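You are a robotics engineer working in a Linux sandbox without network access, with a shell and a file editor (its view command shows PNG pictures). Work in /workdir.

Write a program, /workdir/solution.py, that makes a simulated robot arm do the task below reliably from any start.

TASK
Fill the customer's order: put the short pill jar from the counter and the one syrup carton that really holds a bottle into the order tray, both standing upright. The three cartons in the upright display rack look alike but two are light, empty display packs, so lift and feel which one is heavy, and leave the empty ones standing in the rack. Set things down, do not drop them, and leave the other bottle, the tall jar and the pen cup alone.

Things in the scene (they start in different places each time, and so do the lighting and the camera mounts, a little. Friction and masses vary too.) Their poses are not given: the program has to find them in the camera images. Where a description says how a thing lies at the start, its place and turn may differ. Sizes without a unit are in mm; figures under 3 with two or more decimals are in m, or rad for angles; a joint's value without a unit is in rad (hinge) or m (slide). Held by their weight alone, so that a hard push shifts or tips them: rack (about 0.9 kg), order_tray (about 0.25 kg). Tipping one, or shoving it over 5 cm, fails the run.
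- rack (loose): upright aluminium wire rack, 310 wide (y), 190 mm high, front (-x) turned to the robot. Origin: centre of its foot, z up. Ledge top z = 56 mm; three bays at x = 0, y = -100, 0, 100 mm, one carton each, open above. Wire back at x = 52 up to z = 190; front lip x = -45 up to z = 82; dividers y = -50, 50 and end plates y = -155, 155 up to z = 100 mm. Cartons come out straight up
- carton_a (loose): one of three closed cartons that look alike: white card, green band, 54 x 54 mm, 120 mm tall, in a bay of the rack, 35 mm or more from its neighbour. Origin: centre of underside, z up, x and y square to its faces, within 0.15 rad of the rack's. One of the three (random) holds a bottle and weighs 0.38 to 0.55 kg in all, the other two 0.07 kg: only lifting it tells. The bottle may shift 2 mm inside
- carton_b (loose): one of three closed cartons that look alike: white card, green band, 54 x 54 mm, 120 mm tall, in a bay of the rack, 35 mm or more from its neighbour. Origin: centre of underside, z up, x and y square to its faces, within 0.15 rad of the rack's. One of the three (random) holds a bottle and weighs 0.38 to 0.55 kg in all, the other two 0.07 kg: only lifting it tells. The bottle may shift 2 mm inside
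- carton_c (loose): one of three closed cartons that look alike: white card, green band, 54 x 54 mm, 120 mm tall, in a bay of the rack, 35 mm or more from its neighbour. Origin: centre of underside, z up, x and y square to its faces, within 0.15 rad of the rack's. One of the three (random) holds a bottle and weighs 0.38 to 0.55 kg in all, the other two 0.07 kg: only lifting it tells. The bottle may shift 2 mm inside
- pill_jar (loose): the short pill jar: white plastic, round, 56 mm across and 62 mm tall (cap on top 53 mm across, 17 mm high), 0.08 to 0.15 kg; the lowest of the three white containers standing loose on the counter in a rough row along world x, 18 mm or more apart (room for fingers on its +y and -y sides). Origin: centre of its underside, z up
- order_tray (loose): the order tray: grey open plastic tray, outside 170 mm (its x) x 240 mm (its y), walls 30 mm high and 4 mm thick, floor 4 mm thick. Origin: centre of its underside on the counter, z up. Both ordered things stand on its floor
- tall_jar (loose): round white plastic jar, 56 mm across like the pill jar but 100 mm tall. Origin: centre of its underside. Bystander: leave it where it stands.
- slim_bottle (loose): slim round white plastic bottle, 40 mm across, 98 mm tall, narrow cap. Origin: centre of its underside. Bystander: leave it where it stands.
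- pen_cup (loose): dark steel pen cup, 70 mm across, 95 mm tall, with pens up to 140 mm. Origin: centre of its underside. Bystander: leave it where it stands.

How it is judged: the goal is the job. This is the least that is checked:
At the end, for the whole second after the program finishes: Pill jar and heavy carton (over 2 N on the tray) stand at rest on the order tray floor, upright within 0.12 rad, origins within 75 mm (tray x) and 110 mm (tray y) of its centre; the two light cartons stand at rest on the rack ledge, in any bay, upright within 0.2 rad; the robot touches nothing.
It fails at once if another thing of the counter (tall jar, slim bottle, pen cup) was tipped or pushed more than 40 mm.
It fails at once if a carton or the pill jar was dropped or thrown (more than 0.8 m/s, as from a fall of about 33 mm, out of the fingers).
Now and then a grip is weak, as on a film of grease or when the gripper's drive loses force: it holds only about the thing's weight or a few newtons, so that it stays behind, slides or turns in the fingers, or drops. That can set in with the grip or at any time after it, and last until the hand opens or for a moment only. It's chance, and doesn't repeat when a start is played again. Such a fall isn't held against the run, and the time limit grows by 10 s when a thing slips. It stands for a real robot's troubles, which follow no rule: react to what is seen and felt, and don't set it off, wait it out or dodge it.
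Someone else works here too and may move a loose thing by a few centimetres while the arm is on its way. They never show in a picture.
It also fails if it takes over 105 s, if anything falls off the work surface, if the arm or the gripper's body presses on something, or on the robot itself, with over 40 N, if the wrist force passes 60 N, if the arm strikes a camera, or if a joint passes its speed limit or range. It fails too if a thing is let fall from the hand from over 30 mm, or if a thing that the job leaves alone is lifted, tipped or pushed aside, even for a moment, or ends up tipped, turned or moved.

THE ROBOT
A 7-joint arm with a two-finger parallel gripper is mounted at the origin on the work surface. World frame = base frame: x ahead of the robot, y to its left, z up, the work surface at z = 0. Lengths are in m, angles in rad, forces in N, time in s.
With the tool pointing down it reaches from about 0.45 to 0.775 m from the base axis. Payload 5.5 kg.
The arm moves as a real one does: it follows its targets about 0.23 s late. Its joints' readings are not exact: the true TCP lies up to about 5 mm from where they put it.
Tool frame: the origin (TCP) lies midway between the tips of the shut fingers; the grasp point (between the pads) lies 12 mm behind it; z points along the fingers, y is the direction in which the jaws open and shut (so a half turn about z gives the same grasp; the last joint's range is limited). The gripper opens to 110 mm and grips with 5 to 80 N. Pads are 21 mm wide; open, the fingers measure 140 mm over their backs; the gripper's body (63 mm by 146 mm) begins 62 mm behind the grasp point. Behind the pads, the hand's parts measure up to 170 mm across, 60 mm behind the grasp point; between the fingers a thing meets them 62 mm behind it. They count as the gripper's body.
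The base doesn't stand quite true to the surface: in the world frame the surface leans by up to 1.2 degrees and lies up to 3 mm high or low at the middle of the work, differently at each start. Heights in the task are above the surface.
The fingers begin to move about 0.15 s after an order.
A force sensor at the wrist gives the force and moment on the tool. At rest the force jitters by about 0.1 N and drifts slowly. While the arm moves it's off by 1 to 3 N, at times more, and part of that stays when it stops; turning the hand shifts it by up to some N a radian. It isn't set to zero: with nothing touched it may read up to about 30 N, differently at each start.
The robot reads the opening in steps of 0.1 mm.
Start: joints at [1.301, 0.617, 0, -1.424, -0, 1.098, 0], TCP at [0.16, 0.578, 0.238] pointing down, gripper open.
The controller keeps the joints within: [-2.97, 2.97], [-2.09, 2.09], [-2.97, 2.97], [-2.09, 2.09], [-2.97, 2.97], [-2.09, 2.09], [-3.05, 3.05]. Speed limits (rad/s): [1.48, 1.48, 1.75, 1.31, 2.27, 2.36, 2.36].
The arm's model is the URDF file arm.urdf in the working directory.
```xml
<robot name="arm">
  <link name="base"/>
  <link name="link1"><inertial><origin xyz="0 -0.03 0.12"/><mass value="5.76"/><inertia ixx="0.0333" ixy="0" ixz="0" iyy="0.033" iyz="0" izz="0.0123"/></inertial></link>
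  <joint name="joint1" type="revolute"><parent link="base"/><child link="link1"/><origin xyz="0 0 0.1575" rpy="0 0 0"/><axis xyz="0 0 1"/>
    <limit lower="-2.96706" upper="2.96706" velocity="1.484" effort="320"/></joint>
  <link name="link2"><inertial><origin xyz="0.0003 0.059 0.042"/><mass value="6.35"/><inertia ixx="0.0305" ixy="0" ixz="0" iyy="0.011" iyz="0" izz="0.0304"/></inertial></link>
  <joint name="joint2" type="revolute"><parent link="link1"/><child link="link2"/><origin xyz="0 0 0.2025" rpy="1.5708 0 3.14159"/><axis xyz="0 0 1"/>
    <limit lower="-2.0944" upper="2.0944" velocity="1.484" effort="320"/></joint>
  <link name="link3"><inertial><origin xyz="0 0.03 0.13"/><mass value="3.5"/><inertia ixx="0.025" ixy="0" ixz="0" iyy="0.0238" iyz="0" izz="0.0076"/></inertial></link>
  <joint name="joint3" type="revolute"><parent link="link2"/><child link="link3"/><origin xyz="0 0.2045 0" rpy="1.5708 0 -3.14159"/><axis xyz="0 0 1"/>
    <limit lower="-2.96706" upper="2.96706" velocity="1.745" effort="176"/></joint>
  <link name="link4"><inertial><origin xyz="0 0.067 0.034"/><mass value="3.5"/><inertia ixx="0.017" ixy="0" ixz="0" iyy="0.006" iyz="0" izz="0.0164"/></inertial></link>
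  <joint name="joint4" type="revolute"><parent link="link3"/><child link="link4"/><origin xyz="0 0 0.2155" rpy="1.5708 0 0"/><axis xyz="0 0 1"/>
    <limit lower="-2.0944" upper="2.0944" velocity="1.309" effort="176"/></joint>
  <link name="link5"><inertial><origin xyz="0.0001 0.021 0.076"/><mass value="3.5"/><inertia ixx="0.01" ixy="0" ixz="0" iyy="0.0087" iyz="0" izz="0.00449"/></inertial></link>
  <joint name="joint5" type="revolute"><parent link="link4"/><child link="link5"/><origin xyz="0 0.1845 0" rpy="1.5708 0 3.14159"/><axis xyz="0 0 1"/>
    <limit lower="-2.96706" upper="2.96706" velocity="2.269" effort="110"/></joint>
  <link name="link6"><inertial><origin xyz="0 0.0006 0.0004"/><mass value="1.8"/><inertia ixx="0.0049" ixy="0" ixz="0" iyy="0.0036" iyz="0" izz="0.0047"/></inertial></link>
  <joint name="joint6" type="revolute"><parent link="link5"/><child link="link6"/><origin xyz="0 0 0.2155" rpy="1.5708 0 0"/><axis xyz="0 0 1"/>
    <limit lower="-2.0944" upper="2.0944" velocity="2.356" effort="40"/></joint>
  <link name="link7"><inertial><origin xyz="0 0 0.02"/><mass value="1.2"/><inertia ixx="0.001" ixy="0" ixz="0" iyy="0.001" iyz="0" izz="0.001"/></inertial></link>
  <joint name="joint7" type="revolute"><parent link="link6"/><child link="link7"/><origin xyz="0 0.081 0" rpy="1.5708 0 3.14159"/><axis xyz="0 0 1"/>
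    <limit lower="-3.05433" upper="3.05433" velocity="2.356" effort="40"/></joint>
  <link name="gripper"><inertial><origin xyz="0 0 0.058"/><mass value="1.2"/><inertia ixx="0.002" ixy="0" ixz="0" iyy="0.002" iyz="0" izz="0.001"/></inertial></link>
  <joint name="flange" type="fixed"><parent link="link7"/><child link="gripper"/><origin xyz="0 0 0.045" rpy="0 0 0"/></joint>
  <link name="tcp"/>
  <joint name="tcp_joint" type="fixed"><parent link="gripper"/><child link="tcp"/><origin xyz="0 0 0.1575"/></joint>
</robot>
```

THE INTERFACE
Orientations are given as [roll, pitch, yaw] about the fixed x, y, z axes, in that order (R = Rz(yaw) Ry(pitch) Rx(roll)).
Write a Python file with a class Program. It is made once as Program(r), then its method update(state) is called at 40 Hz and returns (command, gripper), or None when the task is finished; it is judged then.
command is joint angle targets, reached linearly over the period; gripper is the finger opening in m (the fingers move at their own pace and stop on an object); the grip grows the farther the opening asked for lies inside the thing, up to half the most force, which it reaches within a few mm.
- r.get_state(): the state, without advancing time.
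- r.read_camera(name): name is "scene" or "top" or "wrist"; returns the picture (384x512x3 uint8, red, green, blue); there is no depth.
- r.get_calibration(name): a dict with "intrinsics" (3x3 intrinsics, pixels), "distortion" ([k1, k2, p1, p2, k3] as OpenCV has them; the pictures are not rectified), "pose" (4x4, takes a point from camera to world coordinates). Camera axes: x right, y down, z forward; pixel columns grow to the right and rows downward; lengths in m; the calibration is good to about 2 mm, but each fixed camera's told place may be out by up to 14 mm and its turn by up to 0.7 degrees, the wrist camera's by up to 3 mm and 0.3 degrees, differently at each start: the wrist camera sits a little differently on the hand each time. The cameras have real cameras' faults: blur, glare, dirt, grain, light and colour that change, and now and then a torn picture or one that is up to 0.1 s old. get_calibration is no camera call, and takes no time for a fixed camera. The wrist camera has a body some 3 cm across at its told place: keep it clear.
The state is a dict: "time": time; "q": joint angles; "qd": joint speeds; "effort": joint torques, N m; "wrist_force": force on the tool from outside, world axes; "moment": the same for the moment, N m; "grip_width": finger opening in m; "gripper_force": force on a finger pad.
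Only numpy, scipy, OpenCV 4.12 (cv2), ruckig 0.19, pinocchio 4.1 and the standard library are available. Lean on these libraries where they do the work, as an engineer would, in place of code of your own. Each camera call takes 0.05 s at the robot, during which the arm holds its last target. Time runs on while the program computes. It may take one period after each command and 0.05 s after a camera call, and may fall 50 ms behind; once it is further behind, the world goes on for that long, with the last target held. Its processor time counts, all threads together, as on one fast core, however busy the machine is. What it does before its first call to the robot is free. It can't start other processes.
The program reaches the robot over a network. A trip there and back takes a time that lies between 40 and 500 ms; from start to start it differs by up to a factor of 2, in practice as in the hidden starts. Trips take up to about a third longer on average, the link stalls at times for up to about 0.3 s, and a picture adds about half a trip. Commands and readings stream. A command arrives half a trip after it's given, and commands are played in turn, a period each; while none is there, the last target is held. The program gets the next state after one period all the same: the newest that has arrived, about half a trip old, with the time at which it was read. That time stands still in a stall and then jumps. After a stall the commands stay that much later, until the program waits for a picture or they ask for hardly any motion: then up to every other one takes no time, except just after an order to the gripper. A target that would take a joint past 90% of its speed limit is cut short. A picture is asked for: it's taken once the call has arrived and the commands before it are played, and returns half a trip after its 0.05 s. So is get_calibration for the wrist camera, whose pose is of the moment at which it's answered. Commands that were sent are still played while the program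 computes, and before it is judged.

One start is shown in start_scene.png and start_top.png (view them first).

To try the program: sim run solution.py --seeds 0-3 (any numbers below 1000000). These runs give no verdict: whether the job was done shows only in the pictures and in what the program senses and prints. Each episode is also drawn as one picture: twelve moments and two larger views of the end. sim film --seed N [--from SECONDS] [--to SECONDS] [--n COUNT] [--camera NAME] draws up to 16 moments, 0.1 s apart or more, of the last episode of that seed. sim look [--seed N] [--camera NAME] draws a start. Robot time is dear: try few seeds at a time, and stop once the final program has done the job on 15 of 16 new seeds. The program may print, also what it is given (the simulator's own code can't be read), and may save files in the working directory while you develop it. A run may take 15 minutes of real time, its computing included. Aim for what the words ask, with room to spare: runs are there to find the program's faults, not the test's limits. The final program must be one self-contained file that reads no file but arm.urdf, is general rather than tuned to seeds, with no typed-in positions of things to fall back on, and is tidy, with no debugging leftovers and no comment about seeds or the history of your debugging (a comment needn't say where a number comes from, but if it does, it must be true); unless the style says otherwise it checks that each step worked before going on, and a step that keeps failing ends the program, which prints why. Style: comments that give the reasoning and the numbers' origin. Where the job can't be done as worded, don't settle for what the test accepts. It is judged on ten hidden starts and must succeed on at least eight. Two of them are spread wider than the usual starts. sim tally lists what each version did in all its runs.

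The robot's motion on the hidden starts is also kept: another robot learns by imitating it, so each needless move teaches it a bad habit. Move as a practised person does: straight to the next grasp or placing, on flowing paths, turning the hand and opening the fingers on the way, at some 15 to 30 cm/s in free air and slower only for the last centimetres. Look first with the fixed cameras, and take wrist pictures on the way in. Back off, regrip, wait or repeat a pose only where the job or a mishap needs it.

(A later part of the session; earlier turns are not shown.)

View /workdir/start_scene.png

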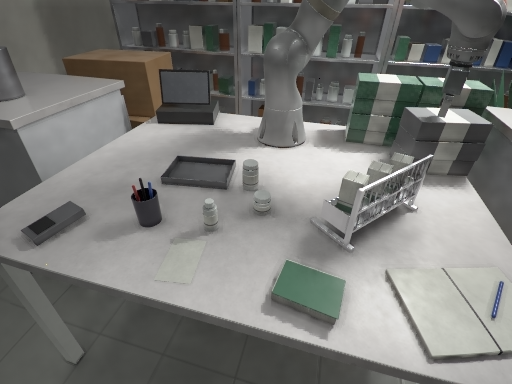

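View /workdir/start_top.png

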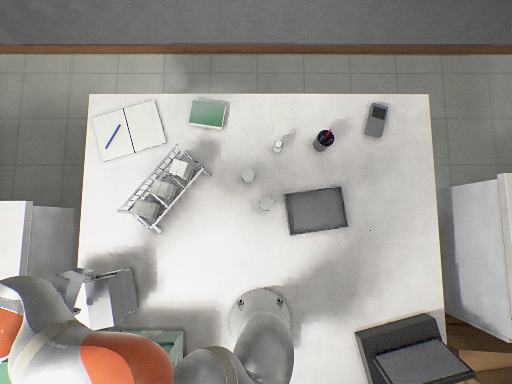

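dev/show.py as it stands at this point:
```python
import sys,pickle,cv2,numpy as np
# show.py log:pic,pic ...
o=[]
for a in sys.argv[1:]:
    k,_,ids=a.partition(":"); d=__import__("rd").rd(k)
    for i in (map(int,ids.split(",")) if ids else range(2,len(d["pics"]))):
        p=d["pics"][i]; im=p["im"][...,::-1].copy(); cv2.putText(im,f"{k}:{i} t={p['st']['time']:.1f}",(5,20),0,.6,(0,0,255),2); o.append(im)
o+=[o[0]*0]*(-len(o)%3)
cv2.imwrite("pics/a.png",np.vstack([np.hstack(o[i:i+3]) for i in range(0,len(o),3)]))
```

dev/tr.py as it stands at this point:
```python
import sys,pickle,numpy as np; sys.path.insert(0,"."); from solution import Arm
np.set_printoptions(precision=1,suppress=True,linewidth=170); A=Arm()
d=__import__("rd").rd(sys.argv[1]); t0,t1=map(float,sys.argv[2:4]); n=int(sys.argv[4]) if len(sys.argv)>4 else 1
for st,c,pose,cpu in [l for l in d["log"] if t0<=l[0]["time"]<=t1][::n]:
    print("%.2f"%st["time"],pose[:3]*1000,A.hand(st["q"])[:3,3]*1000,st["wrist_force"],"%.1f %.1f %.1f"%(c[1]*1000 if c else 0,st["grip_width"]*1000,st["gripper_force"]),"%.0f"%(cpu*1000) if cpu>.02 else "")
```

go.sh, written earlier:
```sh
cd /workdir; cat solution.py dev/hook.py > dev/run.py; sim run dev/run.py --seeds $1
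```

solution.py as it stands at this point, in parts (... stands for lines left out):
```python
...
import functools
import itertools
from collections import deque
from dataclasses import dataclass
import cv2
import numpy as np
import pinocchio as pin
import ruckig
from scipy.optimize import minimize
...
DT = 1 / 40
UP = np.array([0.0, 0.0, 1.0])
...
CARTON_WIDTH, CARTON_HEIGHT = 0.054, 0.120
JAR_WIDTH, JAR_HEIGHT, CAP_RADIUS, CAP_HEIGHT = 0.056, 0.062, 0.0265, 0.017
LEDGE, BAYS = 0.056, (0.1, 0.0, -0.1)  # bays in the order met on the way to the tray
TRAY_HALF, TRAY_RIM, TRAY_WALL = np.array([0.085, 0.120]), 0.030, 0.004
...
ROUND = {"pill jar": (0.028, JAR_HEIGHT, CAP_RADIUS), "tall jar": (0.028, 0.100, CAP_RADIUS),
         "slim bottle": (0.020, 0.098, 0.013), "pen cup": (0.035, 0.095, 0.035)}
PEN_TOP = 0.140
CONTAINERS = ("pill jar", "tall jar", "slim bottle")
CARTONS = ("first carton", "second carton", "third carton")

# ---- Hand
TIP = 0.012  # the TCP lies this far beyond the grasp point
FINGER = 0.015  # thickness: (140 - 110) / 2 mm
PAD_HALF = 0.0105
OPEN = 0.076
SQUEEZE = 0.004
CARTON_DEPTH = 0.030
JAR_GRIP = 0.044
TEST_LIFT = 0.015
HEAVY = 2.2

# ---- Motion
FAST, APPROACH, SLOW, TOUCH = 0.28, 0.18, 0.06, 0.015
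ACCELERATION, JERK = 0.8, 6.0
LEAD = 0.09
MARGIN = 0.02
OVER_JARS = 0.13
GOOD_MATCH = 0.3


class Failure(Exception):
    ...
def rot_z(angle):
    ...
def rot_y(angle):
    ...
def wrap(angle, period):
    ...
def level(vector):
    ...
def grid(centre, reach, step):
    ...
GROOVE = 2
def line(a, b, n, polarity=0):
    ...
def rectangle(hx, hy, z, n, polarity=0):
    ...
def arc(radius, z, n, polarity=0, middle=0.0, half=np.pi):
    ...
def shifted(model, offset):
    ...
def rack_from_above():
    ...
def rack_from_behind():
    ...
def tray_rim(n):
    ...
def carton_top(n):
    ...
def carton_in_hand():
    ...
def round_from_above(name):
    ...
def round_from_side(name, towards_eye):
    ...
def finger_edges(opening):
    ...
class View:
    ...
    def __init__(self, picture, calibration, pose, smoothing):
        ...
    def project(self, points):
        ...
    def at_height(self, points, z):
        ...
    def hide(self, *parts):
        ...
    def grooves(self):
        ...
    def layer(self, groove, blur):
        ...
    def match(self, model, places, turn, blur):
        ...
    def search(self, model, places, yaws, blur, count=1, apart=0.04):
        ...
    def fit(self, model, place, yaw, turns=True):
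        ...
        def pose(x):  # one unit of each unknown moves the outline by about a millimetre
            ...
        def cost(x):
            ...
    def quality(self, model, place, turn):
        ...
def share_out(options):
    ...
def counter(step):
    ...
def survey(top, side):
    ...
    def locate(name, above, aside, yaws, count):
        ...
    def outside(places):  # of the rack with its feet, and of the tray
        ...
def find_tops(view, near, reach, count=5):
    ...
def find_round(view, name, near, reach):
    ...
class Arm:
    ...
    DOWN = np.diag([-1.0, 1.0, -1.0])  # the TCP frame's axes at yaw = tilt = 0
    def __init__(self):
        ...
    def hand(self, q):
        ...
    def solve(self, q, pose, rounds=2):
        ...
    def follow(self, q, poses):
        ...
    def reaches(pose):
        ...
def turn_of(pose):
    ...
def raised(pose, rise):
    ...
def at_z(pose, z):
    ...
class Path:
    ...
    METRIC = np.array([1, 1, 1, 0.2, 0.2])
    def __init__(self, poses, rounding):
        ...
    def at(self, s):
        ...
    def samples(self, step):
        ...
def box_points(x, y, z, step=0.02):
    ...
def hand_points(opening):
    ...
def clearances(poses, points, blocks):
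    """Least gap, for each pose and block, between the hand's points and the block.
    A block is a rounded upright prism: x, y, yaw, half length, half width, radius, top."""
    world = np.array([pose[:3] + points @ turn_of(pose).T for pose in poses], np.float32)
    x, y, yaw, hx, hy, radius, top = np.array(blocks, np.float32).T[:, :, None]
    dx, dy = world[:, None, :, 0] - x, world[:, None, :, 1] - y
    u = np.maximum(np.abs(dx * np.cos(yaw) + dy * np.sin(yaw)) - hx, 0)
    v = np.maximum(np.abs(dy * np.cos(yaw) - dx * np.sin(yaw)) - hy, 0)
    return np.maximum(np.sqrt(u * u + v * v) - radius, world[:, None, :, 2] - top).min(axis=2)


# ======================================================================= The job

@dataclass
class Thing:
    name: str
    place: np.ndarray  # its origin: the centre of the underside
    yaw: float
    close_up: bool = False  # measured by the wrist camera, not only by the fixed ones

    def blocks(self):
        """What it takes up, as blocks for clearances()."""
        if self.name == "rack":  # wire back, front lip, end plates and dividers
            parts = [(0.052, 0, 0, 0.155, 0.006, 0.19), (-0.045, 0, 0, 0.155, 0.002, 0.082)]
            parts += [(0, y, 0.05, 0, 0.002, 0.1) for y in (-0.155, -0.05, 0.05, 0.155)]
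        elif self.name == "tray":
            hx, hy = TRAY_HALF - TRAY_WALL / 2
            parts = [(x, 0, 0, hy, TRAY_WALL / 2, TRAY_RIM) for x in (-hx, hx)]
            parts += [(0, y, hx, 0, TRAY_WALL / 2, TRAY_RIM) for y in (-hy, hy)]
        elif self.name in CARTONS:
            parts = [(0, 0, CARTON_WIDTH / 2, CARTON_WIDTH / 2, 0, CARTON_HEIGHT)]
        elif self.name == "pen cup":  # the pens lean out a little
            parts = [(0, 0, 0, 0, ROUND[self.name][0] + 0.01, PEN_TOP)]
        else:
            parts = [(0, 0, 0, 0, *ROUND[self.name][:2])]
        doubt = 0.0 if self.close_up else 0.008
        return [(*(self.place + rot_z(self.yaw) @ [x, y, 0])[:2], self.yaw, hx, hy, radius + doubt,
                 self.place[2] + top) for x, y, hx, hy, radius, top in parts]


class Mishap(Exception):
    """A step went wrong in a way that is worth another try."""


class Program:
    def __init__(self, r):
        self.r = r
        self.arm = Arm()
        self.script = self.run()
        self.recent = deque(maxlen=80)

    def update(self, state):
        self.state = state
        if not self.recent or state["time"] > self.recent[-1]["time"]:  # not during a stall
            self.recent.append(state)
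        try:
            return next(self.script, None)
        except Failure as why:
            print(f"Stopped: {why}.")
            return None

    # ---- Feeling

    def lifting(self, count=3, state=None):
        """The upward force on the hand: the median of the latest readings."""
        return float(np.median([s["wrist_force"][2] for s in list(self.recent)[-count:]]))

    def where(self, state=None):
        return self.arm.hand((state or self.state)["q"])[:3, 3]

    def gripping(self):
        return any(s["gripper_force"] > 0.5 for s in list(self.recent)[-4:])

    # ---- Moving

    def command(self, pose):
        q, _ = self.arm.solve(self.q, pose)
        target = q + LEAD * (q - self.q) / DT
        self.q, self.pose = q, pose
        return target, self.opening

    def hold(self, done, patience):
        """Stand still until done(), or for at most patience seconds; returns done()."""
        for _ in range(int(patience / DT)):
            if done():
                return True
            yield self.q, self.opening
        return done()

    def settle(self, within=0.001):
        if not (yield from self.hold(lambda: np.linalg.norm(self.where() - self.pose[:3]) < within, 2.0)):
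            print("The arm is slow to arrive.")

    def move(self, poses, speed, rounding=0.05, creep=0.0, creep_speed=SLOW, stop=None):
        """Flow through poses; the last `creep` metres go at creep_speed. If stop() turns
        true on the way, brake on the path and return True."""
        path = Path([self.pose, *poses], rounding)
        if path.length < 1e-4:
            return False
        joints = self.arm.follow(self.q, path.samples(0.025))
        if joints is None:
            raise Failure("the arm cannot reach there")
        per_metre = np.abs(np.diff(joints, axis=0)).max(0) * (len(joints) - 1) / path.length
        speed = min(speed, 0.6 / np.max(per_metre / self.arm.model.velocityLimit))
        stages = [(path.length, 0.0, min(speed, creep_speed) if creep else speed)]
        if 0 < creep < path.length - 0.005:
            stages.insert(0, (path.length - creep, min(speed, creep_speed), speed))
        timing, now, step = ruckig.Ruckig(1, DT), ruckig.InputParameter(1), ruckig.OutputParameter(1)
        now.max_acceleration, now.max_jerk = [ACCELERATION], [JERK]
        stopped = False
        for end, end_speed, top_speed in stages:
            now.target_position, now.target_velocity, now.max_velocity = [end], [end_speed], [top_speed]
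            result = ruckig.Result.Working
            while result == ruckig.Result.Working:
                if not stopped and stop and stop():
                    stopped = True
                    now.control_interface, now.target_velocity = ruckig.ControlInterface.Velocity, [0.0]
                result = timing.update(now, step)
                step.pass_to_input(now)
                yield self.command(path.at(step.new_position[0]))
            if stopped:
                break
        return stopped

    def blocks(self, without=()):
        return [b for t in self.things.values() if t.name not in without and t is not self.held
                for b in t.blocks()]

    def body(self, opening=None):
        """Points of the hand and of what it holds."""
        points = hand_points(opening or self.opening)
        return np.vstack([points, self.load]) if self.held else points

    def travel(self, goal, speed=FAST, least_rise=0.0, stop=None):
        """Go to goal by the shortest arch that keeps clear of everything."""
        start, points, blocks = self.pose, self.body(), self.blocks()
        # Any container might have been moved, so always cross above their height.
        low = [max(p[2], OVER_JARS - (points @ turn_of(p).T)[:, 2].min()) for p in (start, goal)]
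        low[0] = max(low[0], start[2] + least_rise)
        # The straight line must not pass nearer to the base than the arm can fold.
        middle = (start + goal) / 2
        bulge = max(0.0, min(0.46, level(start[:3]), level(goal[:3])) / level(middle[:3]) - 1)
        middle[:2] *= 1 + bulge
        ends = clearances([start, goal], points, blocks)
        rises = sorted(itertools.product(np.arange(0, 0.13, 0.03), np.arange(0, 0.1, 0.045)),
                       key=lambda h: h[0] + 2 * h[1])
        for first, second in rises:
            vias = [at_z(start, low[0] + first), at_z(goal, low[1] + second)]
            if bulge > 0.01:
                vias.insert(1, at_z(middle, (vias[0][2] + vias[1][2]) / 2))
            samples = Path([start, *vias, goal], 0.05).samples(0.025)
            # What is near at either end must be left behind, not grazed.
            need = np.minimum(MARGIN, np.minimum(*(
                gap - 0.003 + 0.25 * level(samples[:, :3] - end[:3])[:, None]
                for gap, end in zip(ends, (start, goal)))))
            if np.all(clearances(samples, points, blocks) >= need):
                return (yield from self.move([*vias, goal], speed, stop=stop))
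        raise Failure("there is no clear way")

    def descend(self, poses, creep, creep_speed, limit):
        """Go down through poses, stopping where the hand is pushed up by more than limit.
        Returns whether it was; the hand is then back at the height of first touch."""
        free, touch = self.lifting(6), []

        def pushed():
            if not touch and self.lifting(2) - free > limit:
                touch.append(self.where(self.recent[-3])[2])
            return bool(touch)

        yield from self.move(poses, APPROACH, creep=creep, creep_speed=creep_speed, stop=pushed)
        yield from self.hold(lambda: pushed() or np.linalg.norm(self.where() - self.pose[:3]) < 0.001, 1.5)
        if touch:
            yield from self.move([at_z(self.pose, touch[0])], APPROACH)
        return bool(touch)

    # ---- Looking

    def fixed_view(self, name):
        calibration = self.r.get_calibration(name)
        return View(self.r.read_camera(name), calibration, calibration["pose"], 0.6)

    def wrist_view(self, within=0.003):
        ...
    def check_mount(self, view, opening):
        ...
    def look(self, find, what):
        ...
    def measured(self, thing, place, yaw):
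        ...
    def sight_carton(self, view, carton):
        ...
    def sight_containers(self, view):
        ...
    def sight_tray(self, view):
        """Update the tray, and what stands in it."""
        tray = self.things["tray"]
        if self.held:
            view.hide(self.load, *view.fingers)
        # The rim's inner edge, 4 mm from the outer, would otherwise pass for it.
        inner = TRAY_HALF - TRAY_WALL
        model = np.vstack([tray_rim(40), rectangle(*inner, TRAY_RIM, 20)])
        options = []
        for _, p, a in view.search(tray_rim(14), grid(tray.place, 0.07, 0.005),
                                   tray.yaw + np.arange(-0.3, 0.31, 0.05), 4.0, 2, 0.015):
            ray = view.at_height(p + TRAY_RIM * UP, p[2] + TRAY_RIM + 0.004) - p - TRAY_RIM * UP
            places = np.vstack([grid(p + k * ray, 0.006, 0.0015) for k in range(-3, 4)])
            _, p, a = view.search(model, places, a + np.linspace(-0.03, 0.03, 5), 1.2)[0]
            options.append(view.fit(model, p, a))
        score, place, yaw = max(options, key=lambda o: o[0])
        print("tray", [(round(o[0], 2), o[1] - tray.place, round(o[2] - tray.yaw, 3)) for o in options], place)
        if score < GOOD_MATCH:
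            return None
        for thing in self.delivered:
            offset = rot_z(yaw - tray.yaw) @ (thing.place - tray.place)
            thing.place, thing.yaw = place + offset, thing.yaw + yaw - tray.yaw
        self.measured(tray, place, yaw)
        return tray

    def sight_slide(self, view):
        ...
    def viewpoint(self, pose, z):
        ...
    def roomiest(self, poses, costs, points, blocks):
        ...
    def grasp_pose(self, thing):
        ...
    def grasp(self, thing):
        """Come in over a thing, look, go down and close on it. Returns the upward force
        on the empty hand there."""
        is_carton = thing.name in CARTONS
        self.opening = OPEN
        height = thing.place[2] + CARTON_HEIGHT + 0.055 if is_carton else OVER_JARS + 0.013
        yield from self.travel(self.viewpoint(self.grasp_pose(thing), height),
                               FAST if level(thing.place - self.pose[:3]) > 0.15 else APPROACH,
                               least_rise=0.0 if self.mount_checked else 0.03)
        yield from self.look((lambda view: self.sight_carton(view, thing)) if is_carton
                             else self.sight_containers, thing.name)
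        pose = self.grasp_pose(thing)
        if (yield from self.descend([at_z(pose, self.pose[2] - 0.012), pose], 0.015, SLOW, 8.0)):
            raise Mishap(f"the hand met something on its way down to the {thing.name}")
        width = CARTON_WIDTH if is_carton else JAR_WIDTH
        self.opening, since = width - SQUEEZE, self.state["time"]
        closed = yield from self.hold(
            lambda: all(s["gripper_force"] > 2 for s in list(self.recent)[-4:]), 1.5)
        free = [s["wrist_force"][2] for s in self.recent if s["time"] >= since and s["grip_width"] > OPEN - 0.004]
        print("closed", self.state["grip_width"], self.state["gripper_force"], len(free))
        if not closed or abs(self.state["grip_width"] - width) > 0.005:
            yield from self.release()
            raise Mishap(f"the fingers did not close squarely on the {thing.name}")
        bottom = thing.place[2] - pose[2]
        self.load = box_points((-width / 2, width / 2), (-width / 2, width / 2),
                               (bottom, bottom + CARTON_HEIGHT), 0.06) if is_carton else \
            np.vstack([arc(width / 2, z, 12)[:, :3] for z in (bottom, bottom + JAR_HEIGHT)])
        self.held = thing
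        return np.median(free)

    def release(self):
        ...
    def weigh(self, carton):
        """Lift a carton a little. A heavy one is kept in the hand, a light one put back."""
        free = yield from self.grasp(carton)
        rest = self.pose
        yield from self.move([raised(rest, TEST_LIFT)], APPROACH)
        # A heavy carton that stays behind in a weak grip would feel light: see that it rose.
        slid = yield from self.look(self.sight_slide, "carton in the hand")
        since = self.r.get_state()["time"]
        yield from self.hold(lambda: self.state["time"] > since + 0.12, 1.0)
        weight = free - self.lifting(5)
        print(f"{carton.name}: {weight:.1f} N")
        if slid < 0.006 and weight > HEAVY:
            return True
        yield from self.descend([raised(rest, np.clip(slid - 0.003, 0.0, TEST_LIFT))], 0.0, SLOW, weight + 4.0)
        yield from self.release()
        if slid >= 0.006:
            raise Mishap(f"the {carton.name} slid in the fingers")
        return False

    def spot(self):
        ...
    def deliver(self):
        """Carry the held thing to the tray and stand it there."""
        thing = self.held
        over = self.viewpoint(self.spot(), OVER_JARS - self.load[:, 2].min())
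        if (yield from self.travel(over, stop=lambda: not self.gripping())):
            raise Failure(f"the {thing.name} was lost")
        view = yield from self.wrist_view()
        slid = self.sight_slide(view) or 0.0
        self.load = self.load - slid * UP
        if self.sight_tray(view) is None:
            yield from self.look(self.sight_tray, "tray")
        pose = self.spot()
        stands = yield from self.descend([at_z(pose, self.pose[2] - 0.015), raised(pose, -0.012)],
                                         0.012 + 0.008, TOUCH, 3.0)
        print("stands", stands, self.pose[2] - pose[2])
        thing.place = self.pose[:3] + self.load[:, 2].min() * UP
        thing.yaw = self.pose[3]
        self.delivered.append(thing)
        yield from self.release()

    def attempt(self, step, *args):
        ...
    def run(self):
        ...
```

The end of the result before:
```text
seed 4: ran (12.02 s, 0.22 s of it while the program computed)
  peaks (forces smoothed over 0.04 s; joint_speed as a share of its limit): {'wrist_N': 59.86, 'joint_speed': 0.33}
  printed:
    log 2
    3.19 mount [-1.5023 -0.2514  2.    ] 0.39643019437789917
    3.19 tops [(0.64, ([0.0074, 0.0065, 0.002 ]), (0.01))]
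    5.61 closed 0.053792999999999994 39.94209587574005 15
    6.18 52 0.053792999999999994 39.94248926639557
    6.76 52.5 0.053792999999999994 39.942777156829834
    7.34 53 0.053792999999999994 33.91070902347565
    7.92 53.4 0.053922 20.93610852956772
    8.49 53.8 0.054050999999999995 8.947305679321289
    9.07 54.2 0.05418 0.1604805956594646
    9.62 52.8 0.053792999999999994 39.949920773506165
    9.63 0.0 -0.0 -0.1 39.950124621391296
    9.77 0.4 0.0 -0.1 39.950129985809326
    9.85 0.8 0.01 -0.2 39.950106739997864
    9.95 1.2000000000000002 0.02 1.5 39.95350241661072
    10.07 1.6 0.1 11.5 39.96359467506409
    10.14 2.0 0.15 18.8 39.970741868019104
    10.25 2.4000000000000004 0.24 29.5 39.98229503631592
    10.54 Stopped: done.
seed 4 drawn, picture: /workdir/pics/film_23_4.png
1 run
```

```bash
cd /workdir; python3 - <<'E'
s=open("solution.py").read()
s=s.replace('''        try:
            return next(self.script, None)
''','''        try:
            if self.held:
                self.meter_grip()
            return next(self.script, None)
''').replace("        self.recent = deque(maxlen=80)\n","        self.recent = deque(maxlen=80)\n        self.held = None\n")
s=s.replace('''    # ---- Moving
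''','''    def grip(self, force):
        """Order a grip force, by how far inside the held thing the opening is asked for."""
        self.force, self.ordered = force, self.state["time"]
        self.opening = self.slack - (SQUEEZE if force == FIRM else force / GRIP_STIFFNESS)

    def meter_grip(self):
        """Once an order has taken effect, correct it by the force on the pads."""
        felt = self.state["gripper_force"]
        if self.force < FIRM and self.state["time"] > self.ordered + 0.45 and abs(felt - self.force) > 1.5:
            self.slack = self.opening + felt / GRIP_STIFFNESS if felt < FIRM - 2 else \\
                self.state["grip_width"] + GIVE
            self.grip(self.force)

    # ---- Moving
''')
s=s.replace("SQUEEZE = 0.004\n","SQUEEZE = 0.005\nFIRM, GRIP_STIFFNESS, GIVE = 40.0, 30e3, 0.0003\n")
a=s.index("    def descend("); b=s.index("    # ---- Looking")
s=s[:a]+'''    def descend(self, poses, creep, creep_speed, limit):
        """Go down through poses; stop and return True if the hand is pushed up by over limit."""
        free = self.lifting(6)

        def pushed():
            return self.lifting(2) - free > limit

        if (yield from self.move(poses, APPROACH, creep=creep, creep_speed=creep_speed, stop=pushed)):
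            return True
        # What is ordered next takes a trip and more to begin, by when the arm has arrived.
        yield from self.hold(lambda: pushed() or np.linalg.norm(self.where() - self.pose[:3]) < 0.003, 1.5)
        return pushed()

'''+s[b:]
s=s.replace('''        self.held = thing
        return np.median(free)''','''        self.held, self.slack = thing, self.state["grip_width"] + GIVE
        self.grip(FIRM)
        return np.median(free[-6:])''')
s=s.replace("all(s[\"gripper_force\"] > 2 for s in list(self.recent)[-4:]), 1.5)","all(s[\"gripper_force\"] > 2 for s in list(self.recent)[-3:]), 1.5)")
s=s.replace('''        rest = self.pose
''','''        rest = self.pose
        self.grip(16.0)
''').replace('''            return True
        yield from self.descend([raised(rest''','''            self.weight = weight
            self.grip(FIRM)
            return True
        self.grip(max(7.0, 2 * weight))
        yield from self.descend([raised(rest''')
s=s.replace('''        view = yield from self.wrist_view()
        slid =''','''        self.grip(max(7.0, 2 * self.weight) if thing.name in CARTONS else 7.0)
        view = yield from self.wrist_view()
        slid =''')
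s=s.replace("0.012 + 0.008, TOUCH, 3.0)","0.012 + 0.010, TOUCH, 4.0)").replace("0.06, 0.015\n","0.06, 0.022\n")
s=s.replace('print("stands", stands, self.pose[2] - pose[2])','''k = next((s for s in self.recent if s["wrist_force"][2] > self.lifting(12) + 3 and s["time"] > self.state["time"] - 0.4), self.state)
        print("stands", stands, self.pose[2] - pose[2], "touch at", self.where(k)[2] - pose[2], "grip", self.state["gripper_force"])''')
open("solution.py","w").write(s)
E
bash dev/go.sh 4-5
```

```text
seed 4: ran (38.13 s, 0.49 s of it while the program computed)
  peaks (forces smoothed over 0.04 s; joint_speed as a share of its limit): {'wrist_N': 25.59, 'joint_speed': 0.52}
  printed:
    log 4
    3.20 mount [-1.5022 -0.2514  2.    ] 0.39740967750549316
    3.20 tops [(0.64, ([0.0073, 0.0064, 0.0018]), (0.0))]
    5.53 closed 0.053792999999999994 39.94033634662628 16
    6.16 slide [0. 0. 0.] 0.47
    6.62 first carton: 0.7 N
    9.18 tops [(0.65, ([0.0056, 0.001 , 0.0004]), (-0.02))]
    11.26 closed 0.053792999999999994 39.933430552482605 14
    11.88 slide [0. 0. 0.] 0.39
    12.33 second carton: 1.1 N
    14.90 tops [(0.63, ([-0.0019, -0.0041, -0.0014]), (0.02))]
    17.03 closed 0.053792999999999994 39.958879351615906 16
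    17.68 slide [0. 0. 0.] 0.42
    18.12 third carton: 5.4 N
    18.12 spot [ 0.573  -0.3842  0.094  -0.1033  0.    ] 0.01899999
    21.27 slide [-0.001  0.    -0.001] 0.67
    21.27 tray [(0.78, ([ 0.0079, -0.01  , -0.0024]), (-0.004)), (0.81, ([ 0.0198, -0.0143,  0.0031]), (-0.003))] [ 0.5991 -0.3369  0.0031]
    21.27 spot [ 0.5926 -0.3985  0.0981 -0.106   0.    ] 0.027000006
    23.61 stands True -0.008761315711924997 touch at -0.0004343841017260125 grip 9.484845399856567
    24.00 grasp [0.5672 0.0533 0.044  0.     0.    ] 0.012883492
    26.63 round {'pill jar': [(0.44, ([-0.0081,  0.0025, -0.0071])), (0.34, ([-0.0595, -0.0479, -0.009 ]))], 'tall jar': [(0.34, ([ 0.0321,  0.0116, -0.0011])), (0.32, ([ 0.088 ,  0.066 , -0.0076]))], 'slim bottle': [(0.51, ([-0.0048, -0.0036, -0.011 ])), (0.36, ([-0.0052,  0.0311, -0.0081]))]}
    26.63 grasp [0.5591 0.0558 0.0369 0.9    0.    ] 0.006287016
    29.69 closed 0.05547 39.99663591384888 14
    29.69 spot [ 0.5854 -0.2771  0.0511  0.694   0.    ] 0.011183212
    32.04 slide [ 0.002  0.    -0.005] 0.65
    32.04 tray [(0.65, ([-0.0087,  0.001 ,  0.0002]), (0.002)), (0.54, ([-0.002 ,  0.0014, -0.0144]), (0.007))] [ 0.5904 -0.3359  0.0033]
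    32.04 spot [ 0.5964 -0.2782  0.0563  0.6958  0.    ] 0.0135423
    34.77 stands False -0.011999999999999997 touch at -0.009110053419975964 grip 7.488565966486931
seed 5: ran (29.02 s, 0.42 s of it while the program computed)
  peaks (forces smoothed over 0.04 s; joint_speed as a share of its limit): {'wrist_N': 27.28, 'joint_speed': 0.37}
  printed:
    log 3
    2.82 mount [-2.9306  0.3627  1.6   ] 0.37799620628356934
    2.82 tops [(0.77, ([-0.0041,  0.0056,  0.007 ]), (-0.0))]
    4.78 closed 0.053792999999999994 39.94608700275421 13
    5.34 slide [0. 0. 0.] 0.61
    5.73 first carton: 1.1 N
    8.18 tops [(0.77, ([-0.0037, -0.003 , -0.0011]), (0.03))]
    10.10 closed 0.053792999999999994 39.92587924003601 13
    10.68 slide [0. 0. 0.] 0.58
    11.05 second carton: 4.3 N
    11.05 spot [ 0.4667 -0.4262  0.094  -0.1967  0.    ] 0.018999994
    14.97 slide [-0.001  0.    -0.001] 0.47
    14.97 tray [(0.72, ([ 0.0099, -0.0091, -0.0128]), (0.003)), (0.72, ([ 0.0098, -0.0091, -0.0129]), (0.003))] [ 0.4887 -0.3745 -0.0128]
    14.97 spot [ 0.4768 -0.4353  0.0822 -0.194   0.    ] 0.027000008
    17.01 stands True -0.002096348598072992 touch at 0.005166340132467431 grip 12.718562632799149
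    17.35 grasp [ 0.5628 -0.1009  0.044  -0.3     0.    ] 0.0061230697
    19.53 round {'pill jar': [(0.66, ([ 0.0032, -0.    , -0.0102]))], 'tall jar': [], 'slim bottle': [(0.6, ([ 0.0108,  0.0051, -0.0118]))]}
    19.53 grasp [ 0.566  -0.101   0.0338 -0.4     0.    ] 0.012423478
    21.55 closed 0.05547 39.95882828487083 13
    21.55 spot [ 0.4999 -0.3176  0.0352 -0.994   0.    ] 0.013542315
    23.54 slide [ 0.002  -0.0007 -0.006 ] 0.73
    23.54 tray [(0.65, ([-0.0007,  0.0015, -0.004 ]), (-0.011)), (0.62, ([ 0.0009,  0.0018, -0.0068]), (0.001))] [ 0.488  -0.373  -0.0168]
    23.54 spot [ 0.4998 -0.3162  0.0372 -1.0051  0.    ] 0.013542324
    25.90 stands True -0.010710452988263112 touch at -0.0033029829873439734 grip 7.91712686419487
seed 4 drawn, picture: /workdir/pics/film_25_4.png
seed 5 drawn, picture: /workdir/pics/film_25_5.png
2 run
```

View /workdir/pics/film_25_4.png

```bash
cd /workdir; python3 dev/show.py 4:8,9,10,11 3:6,7,8,9;  python3 dev/tr.py 4 22.9 24.3 2; python3 dev/tr.py 4 34 35.3 2; python3 dev/tr.py 3 25.4 26.5 2
```

View /workdir/pics/a.png

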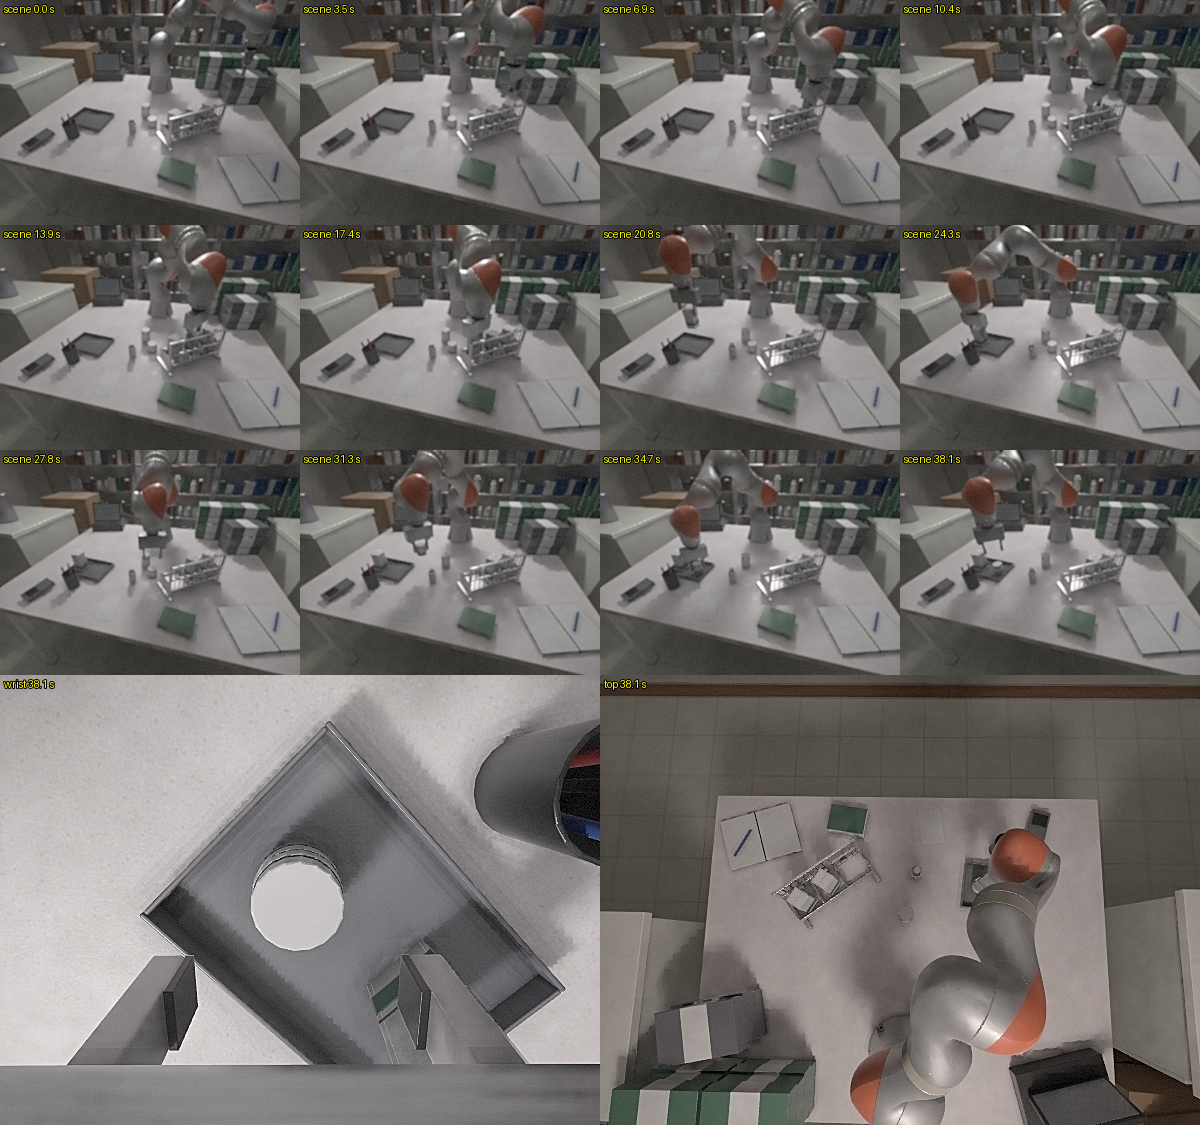

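```text
22.92 [ 592.6 -398.5  102.8] [ 592.3 -398.3  112.2] [-12.4   0.5 -10.3] 53.7 53.9 10.4 
22.95 [ 592.6 -398.5  101.7] [ 592.3 -398.3  110.7] [-12.2   0.7 -10.1] 53.7 53.9 10.4 
23.01 [ 592.6 -398.5  100.6] [ 592.4 -398.4  108.7] [-12.5   0.8  -9.2] 53.7 53.9 10.4 
23.07 [ 592.6 -398.5   99.5] [ 592.4 -398.4  107. ] [-12.5   0.6  -9.1] 53.7 53.9 10.4 
23.12 [ 592.6 -398.5   98.4] [ 592.4 -398.4  105.8] [-12.8   0.5  -8.9] 53.7 53.9 10.4 
23.16 [ 592.6 -398.5   97.3] [ 592.4 -398.4  104.9] [-12.6   0.7  -8.9] 53.7 53.9 10.4 
23.21 [ 592.6 -398.5   96.2] [ 592.4 -398.4  103.8] [-12.5   0.9  -8.7] 53.7 53.9 10.4 
23.26 [ 592.6 -398.5   95.1] [ 592.4 -398.4  102.7] [-12.6   0.6  -8.6] 53.7 53.9 10.4 
23.29 [ 592.6 -398.5   94. ] [ 592.4 -398.4  101.9] [-12.5   1.   -8.7] 53.7 53.9 10.4 
23.34 [ 592.6 -398.5   92.9] [ 592.4 -398.4  100.8] [-12.5   0.7  -8.9] 53.7 53.9 10.4 
23.41 [ 592.6 -398.5   91.8] [ 592.4 -398.4   99.4] [-12.4   0.6  -8.9] 53.7 53.9 10.4 
23.44 [ 592.6 -398.5   90.7] [ 592.4 -398.4   98.6] [-12.4   0.6  -8.9] 53.7 53.9 10.4 
23.50 [ 592.6 -398.5   89.7] [ 592.6 -398.3   97.6] [-12.9   5.8   8.1] 53.6 53.9 8.2 
23.53 [ 592.6 -398.5   89.4] [ 592.8 -398.3   97.2] [-14.7   7.3  16.9] 53.6 53.9 9.6 
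23.61 [ 592.6 -398.5   89.4] [ 593.  -398.3   96. ] [-13.8   7.3  15.8] 76.0 53.9 9.5 
23.66 [ 592.6 -398.5   89.4] [ 593.1 -398.3   95. ] [-13.2   6.8  15.6] 76.0 53.9 9.5 
23.70 [ 592.6 -398.5   89.4] [ 593.1 -398.3   94.1] [-12.5   7.1  15.7] 76.0 53.9 9.5 
23.75 [ 592.6 -398.5   89.4] [ 593.2 -398.3   93. ] [-12.2   7.1  15.7] 76.0 53.9 9.5 
23.81 [ 592.6 -398.5   89.4] [ 593.2 -398.3   91.8] [-11.9   6.7  15.5] 76.0 53.9 9.6 
23.87 [ 592.6 -398.5   89.4] [ 593.2 -398.3   91. ] [-12.6   7.8  20.8] 76.0 53.9 12.1 
23.91 [ 592.6 -398.5   89.4] [ 593.3 -398.3   90.8] [-13.    8.1  21.2] 76.0 53.9 12.2 
23.95 [ 592.6 -398.5   89.4] [ 593.3 -398.3   90.7] [-13.2   8.2  21.2] 76.0 53.9 12.2 
24.00 [ 592.6 -398.5   89.4] [ 592.9 -398.5   90. ] [-12.6   0.5  -4.3] 76.0 63.1 0.0 
24.07 [ 592.6 -398.5   89.8] [ 592.6 -398.5   89.5] [-12.3   0.7  -3.7] 76.0 72.8 0.0 
24.12 [ 592.6 -398.5   91.3] [ 592.6 -398.5   89.4] [-12.5   0.6  -3.7] 76.0 74.9 0.0 
24.16 [ 592.6 -398.5   94.7] [ 592.6 -398.5   89.4] [-12.3   0.6  -3.7] 76.0 75.6 0.0 
24.19 [ 592.6 -398.5  100. ] [ 592.6 -398.5   89.4] [-12.3   0.6  -3.7] 76.0 75.7 0.0 
24.26 [ 592.6 -398.5  107.3] [ 592.6 -398.5   89.4] [-12.5   0.7  -3.7] 76.0 76.0 0.0 
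34.07 [ 596.4 -278.2   50.7] [ 596.4 -278.2   58.2] [-12.8  -0.2  -5.2] 55.7 55.9 7.5 
34.12 [ 596.4 -278.2   49.6] [ 596.4 -278.1   57.4] [-12.7  -0.2  -5.2] 55.7 55.9 7.5 
34.17 [ 596.4 -278.2   48.5] [ 596.4 -278.1   56.8] [-12.8  -0.6  -5. ] 55.7 55.9 7.5 
34.23 [ 596.4 -278.2   47.4] [ 596.4 -278.1   56.4] [-12.8  -0.4  -4.8] 55.7 55.9 7.5 
34.27 [ 596.4 -278.2   46.3] [ 596.4 -278.2   56.2] [-12.8  -0.3  -4.6] 55.7 55.9 7.5 
34.33 [ 596.4 -278.2   45.2] [ 596.4 -278.2   55.6] [-12.7  -0.4  -4.7] 55.7 55.9 7.5 
34.38 [ 596.4 -278.2   44.5] [ 596.4 -278.2   55. ] [-12.8  -0.4  -4.7] 55.7 55.9 7.5 
34.42 [ 596.4 -278.2   44.3] [ 596.4 -278.2   54.2] [-13.1  -0.4  -4.9] 55.7 55.9 7.5 
34.47 [ 596.4 -278.2   44.3] [ 596.4 -278.2   53.4] [-12.9  -0.2  -5.1] 55.7 55.9 7.5 
34.51 [ 596.4 -278.2   44.3] [ 596.4 -278.2   52.7] [-12.8  -0.5  -4.8] 55.7 55.9 7.5 
34.57 [ 596.4 -278.2   44.3] [ 596.4 -278.2   51.5] [-13.   -0.4  -4.6] 55.7 55.9 7.5 
34.62 [ 596.4 -278.2   44.3] [ 596.4 -278.2   50.3] [-12.7  -0.2  -4.4] 55.7 55.9 7.5 
34.67 [ 596.4 -278.2   44.3] [ 596.4 -278.2   49.2] [-12.7  -0.3  -5. ] 55.7 55.9 7.5 
34.72 [ 596.4 -278.2   44.3] [ 596.4 -278.2   48.3] [-13.   -0.4  -4.8] 55.7 55.9 7.5 
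34.77 [ 596.4 -278.2   44.3] [ 596.4 -278.2   47.2] [-13.   -0.2  -5. ] 76.0 55.9 7.5 
34.83 [ 596.4 -278.2   44.3] [ 596.4 -278.2   46. ] [-13.    0.1  -5.4] 76.0 55.9 7.5 
34.87 [ 596.4 -278.2   44.3] [ 596.4 -278.1   45.3] [-12.9  -0.3  -5.5] 76.0 55.9 7.5 
34.92 [ 596.4 -278.2   44.3] [ 596.4 -278.1   44.7] [-12.9  -0.4  -5.1] 76.0 55.9 7.5 
34.97 [ 596.4 -278.2   44.3] [ 596.4 -278.2   44.5] [-12.8  -0.5  -5.1] 76.0 55.9 7.5 
35.01 [ 596.4 -278.2   44.3] [ 596.4 -278.1   44.4] [-12.7  -0.5  -4.9] 76.0 55.9 7.5 
35.07 [ 596.4 -278.2   44.3] [ 596.4 -278.2   44.4] [-12.8  -0.2  -4.9] 76.0 55.9 7.5 
35.12 [ 596.4 -278.2   44.3] [ 596.4 -278.2   44.3] [-12.7  -0.3  -4.9] 76.0 55.9 7.5 
35.17 [ 596.4 -278.2   44.4] [ 596.4 -278.2   44.3] [-12.7  -0.2  -3.8] 76.0 64.8 0.0 
35.22 [ 596.4 -278.2   44.8] [ 596.4 -278.2   44.3] [-12.8  -0.2  -3.9] 76.0 71.3 0.0 
35.27 [ 596.4 -278.2   46.3] [ 596.4 -278.2   44.3] [-12.7  -0.3  -3.8] 76.0 74.4 0.0 
25.42 [ 499.8 -316.2   35. ] [ 499.8 -316.2   41.7] [  3.7 -14.1  -2.9] 55.7 56.0 8.4 
25.48 [ 499.8 -316.2   33.9] [ 499.8 -316.2   40.4] [  4.  -14.2  -3.2] 55.7 56.0 8.4 
25.52 [ 499.8 -316.2   32.8] [ 499.8 -316.2   39.3] [  4.  -14.3  -3.4] 55.7 56.0 8.4 
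25.58 [ 499.8 -316.2   31.7] [ 499.8 -316.2   38. ] [  3.9 -14.   -3.2] 55.7 56.0 8.4 
25.62 [ 499.8 -316.2   30.6] [ 499.8 -316.2   37.1] [  3.8 -14.3  -3.1] 55.7 56.0 8.4 
25.68 [ 499.8 -316.2   29.5] [ 499.8 -316.2   36. ] [  4.5 -14.1  -3.1] 55.7 56.0 8.4 
25.71 [ 499.8 -316.2   28.4] [ 499.8 -316.2   35.2] [  4.2 -14.1  -2.9] 55.7 56.0 8.4 
25.77 [ 499.8 -316.2   27.3] [ 500.  -316.3   33.9] [  1.9 -13.1  12.3] 55.7 55.9 6.7 
25.82 [ 499.8 -316.2   26.6] [ 500.  -316.4   33. ] [  1.6 -13.6  14. ] 55.7 55.9 7.4 
25.88 [ 499.8 -316.2   26.5] [ 500.1 -316.4   32. ] [  1.9 -14.   14.7] 55.7 55.9 7.8 
25.93 [ 499.8 -316.2   26.5] [ 500.1 -316.5   31. ] [  1.9 -14.1  15.3] 76.0 55.9 8.1 
25.98 [ 499.8 -316.2   26.5] [ 500.2 -316.5   29.9] [  2.4 -14.8  14.8] 76.0 55.9 7.9 
26.02 [ 499.8 -316.2   26.5] [ 500.2 -316.6   28.9] [  2.5 -14.8  14.8] 76.0 55.9 7.9 
26.08 [ 499.8 -316.2   26.5] [ 500.2 -316.6   27.9] [  2.6 -14.8  14.6] 76.0 55.9 7.9 
26.12 [ 499.8 -316.2   26.5] [ 500.2 -316.6   27.5] [  2.7 -14.8  14.4] 76.0 55.9 7.9 
26.18 [ 499.8 -316.2   26.5] [ 500.2 -316.6   27.2] [  2.7 -15.   14.4] 76.0 55.9 7.9 
26.23 [ 499.8 -316.2   26.5] [ 500.1 -316.4   26.9] [  4.1 -14.3  -2.5] 76.0 60.8 0.0 
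26.27 [ 499.8 -316.2   26.9] [ 499.9 -316.3   26.6] [  3.8 -14.1  -2.6] 76.0 70.4 0.0 
26.32 [ 499.8 -316.2   28.4] [ 499.8 -316.2   26.5] [  3.9 -14.3  -2.5] 76.0 74.0 0.0 
26.38 [ 499.8 -316.2   31.8] [ 499.8 -316.2   26.5] [  3.9 -14.3  -2.4] 76.0 75.3 0.0 
26.41 [ 499.8 -316.2   37.1] [ 499.8 -316.2   26.5] [  4.  -14.3  -2.5] 76.0 75.7 0.0 
26.46 [ 499.8 -316.2   44.3] [ 499.8 -316.2   26.5] [  4.  -14.2  -2.4] 76.0 75.9 0.0
```

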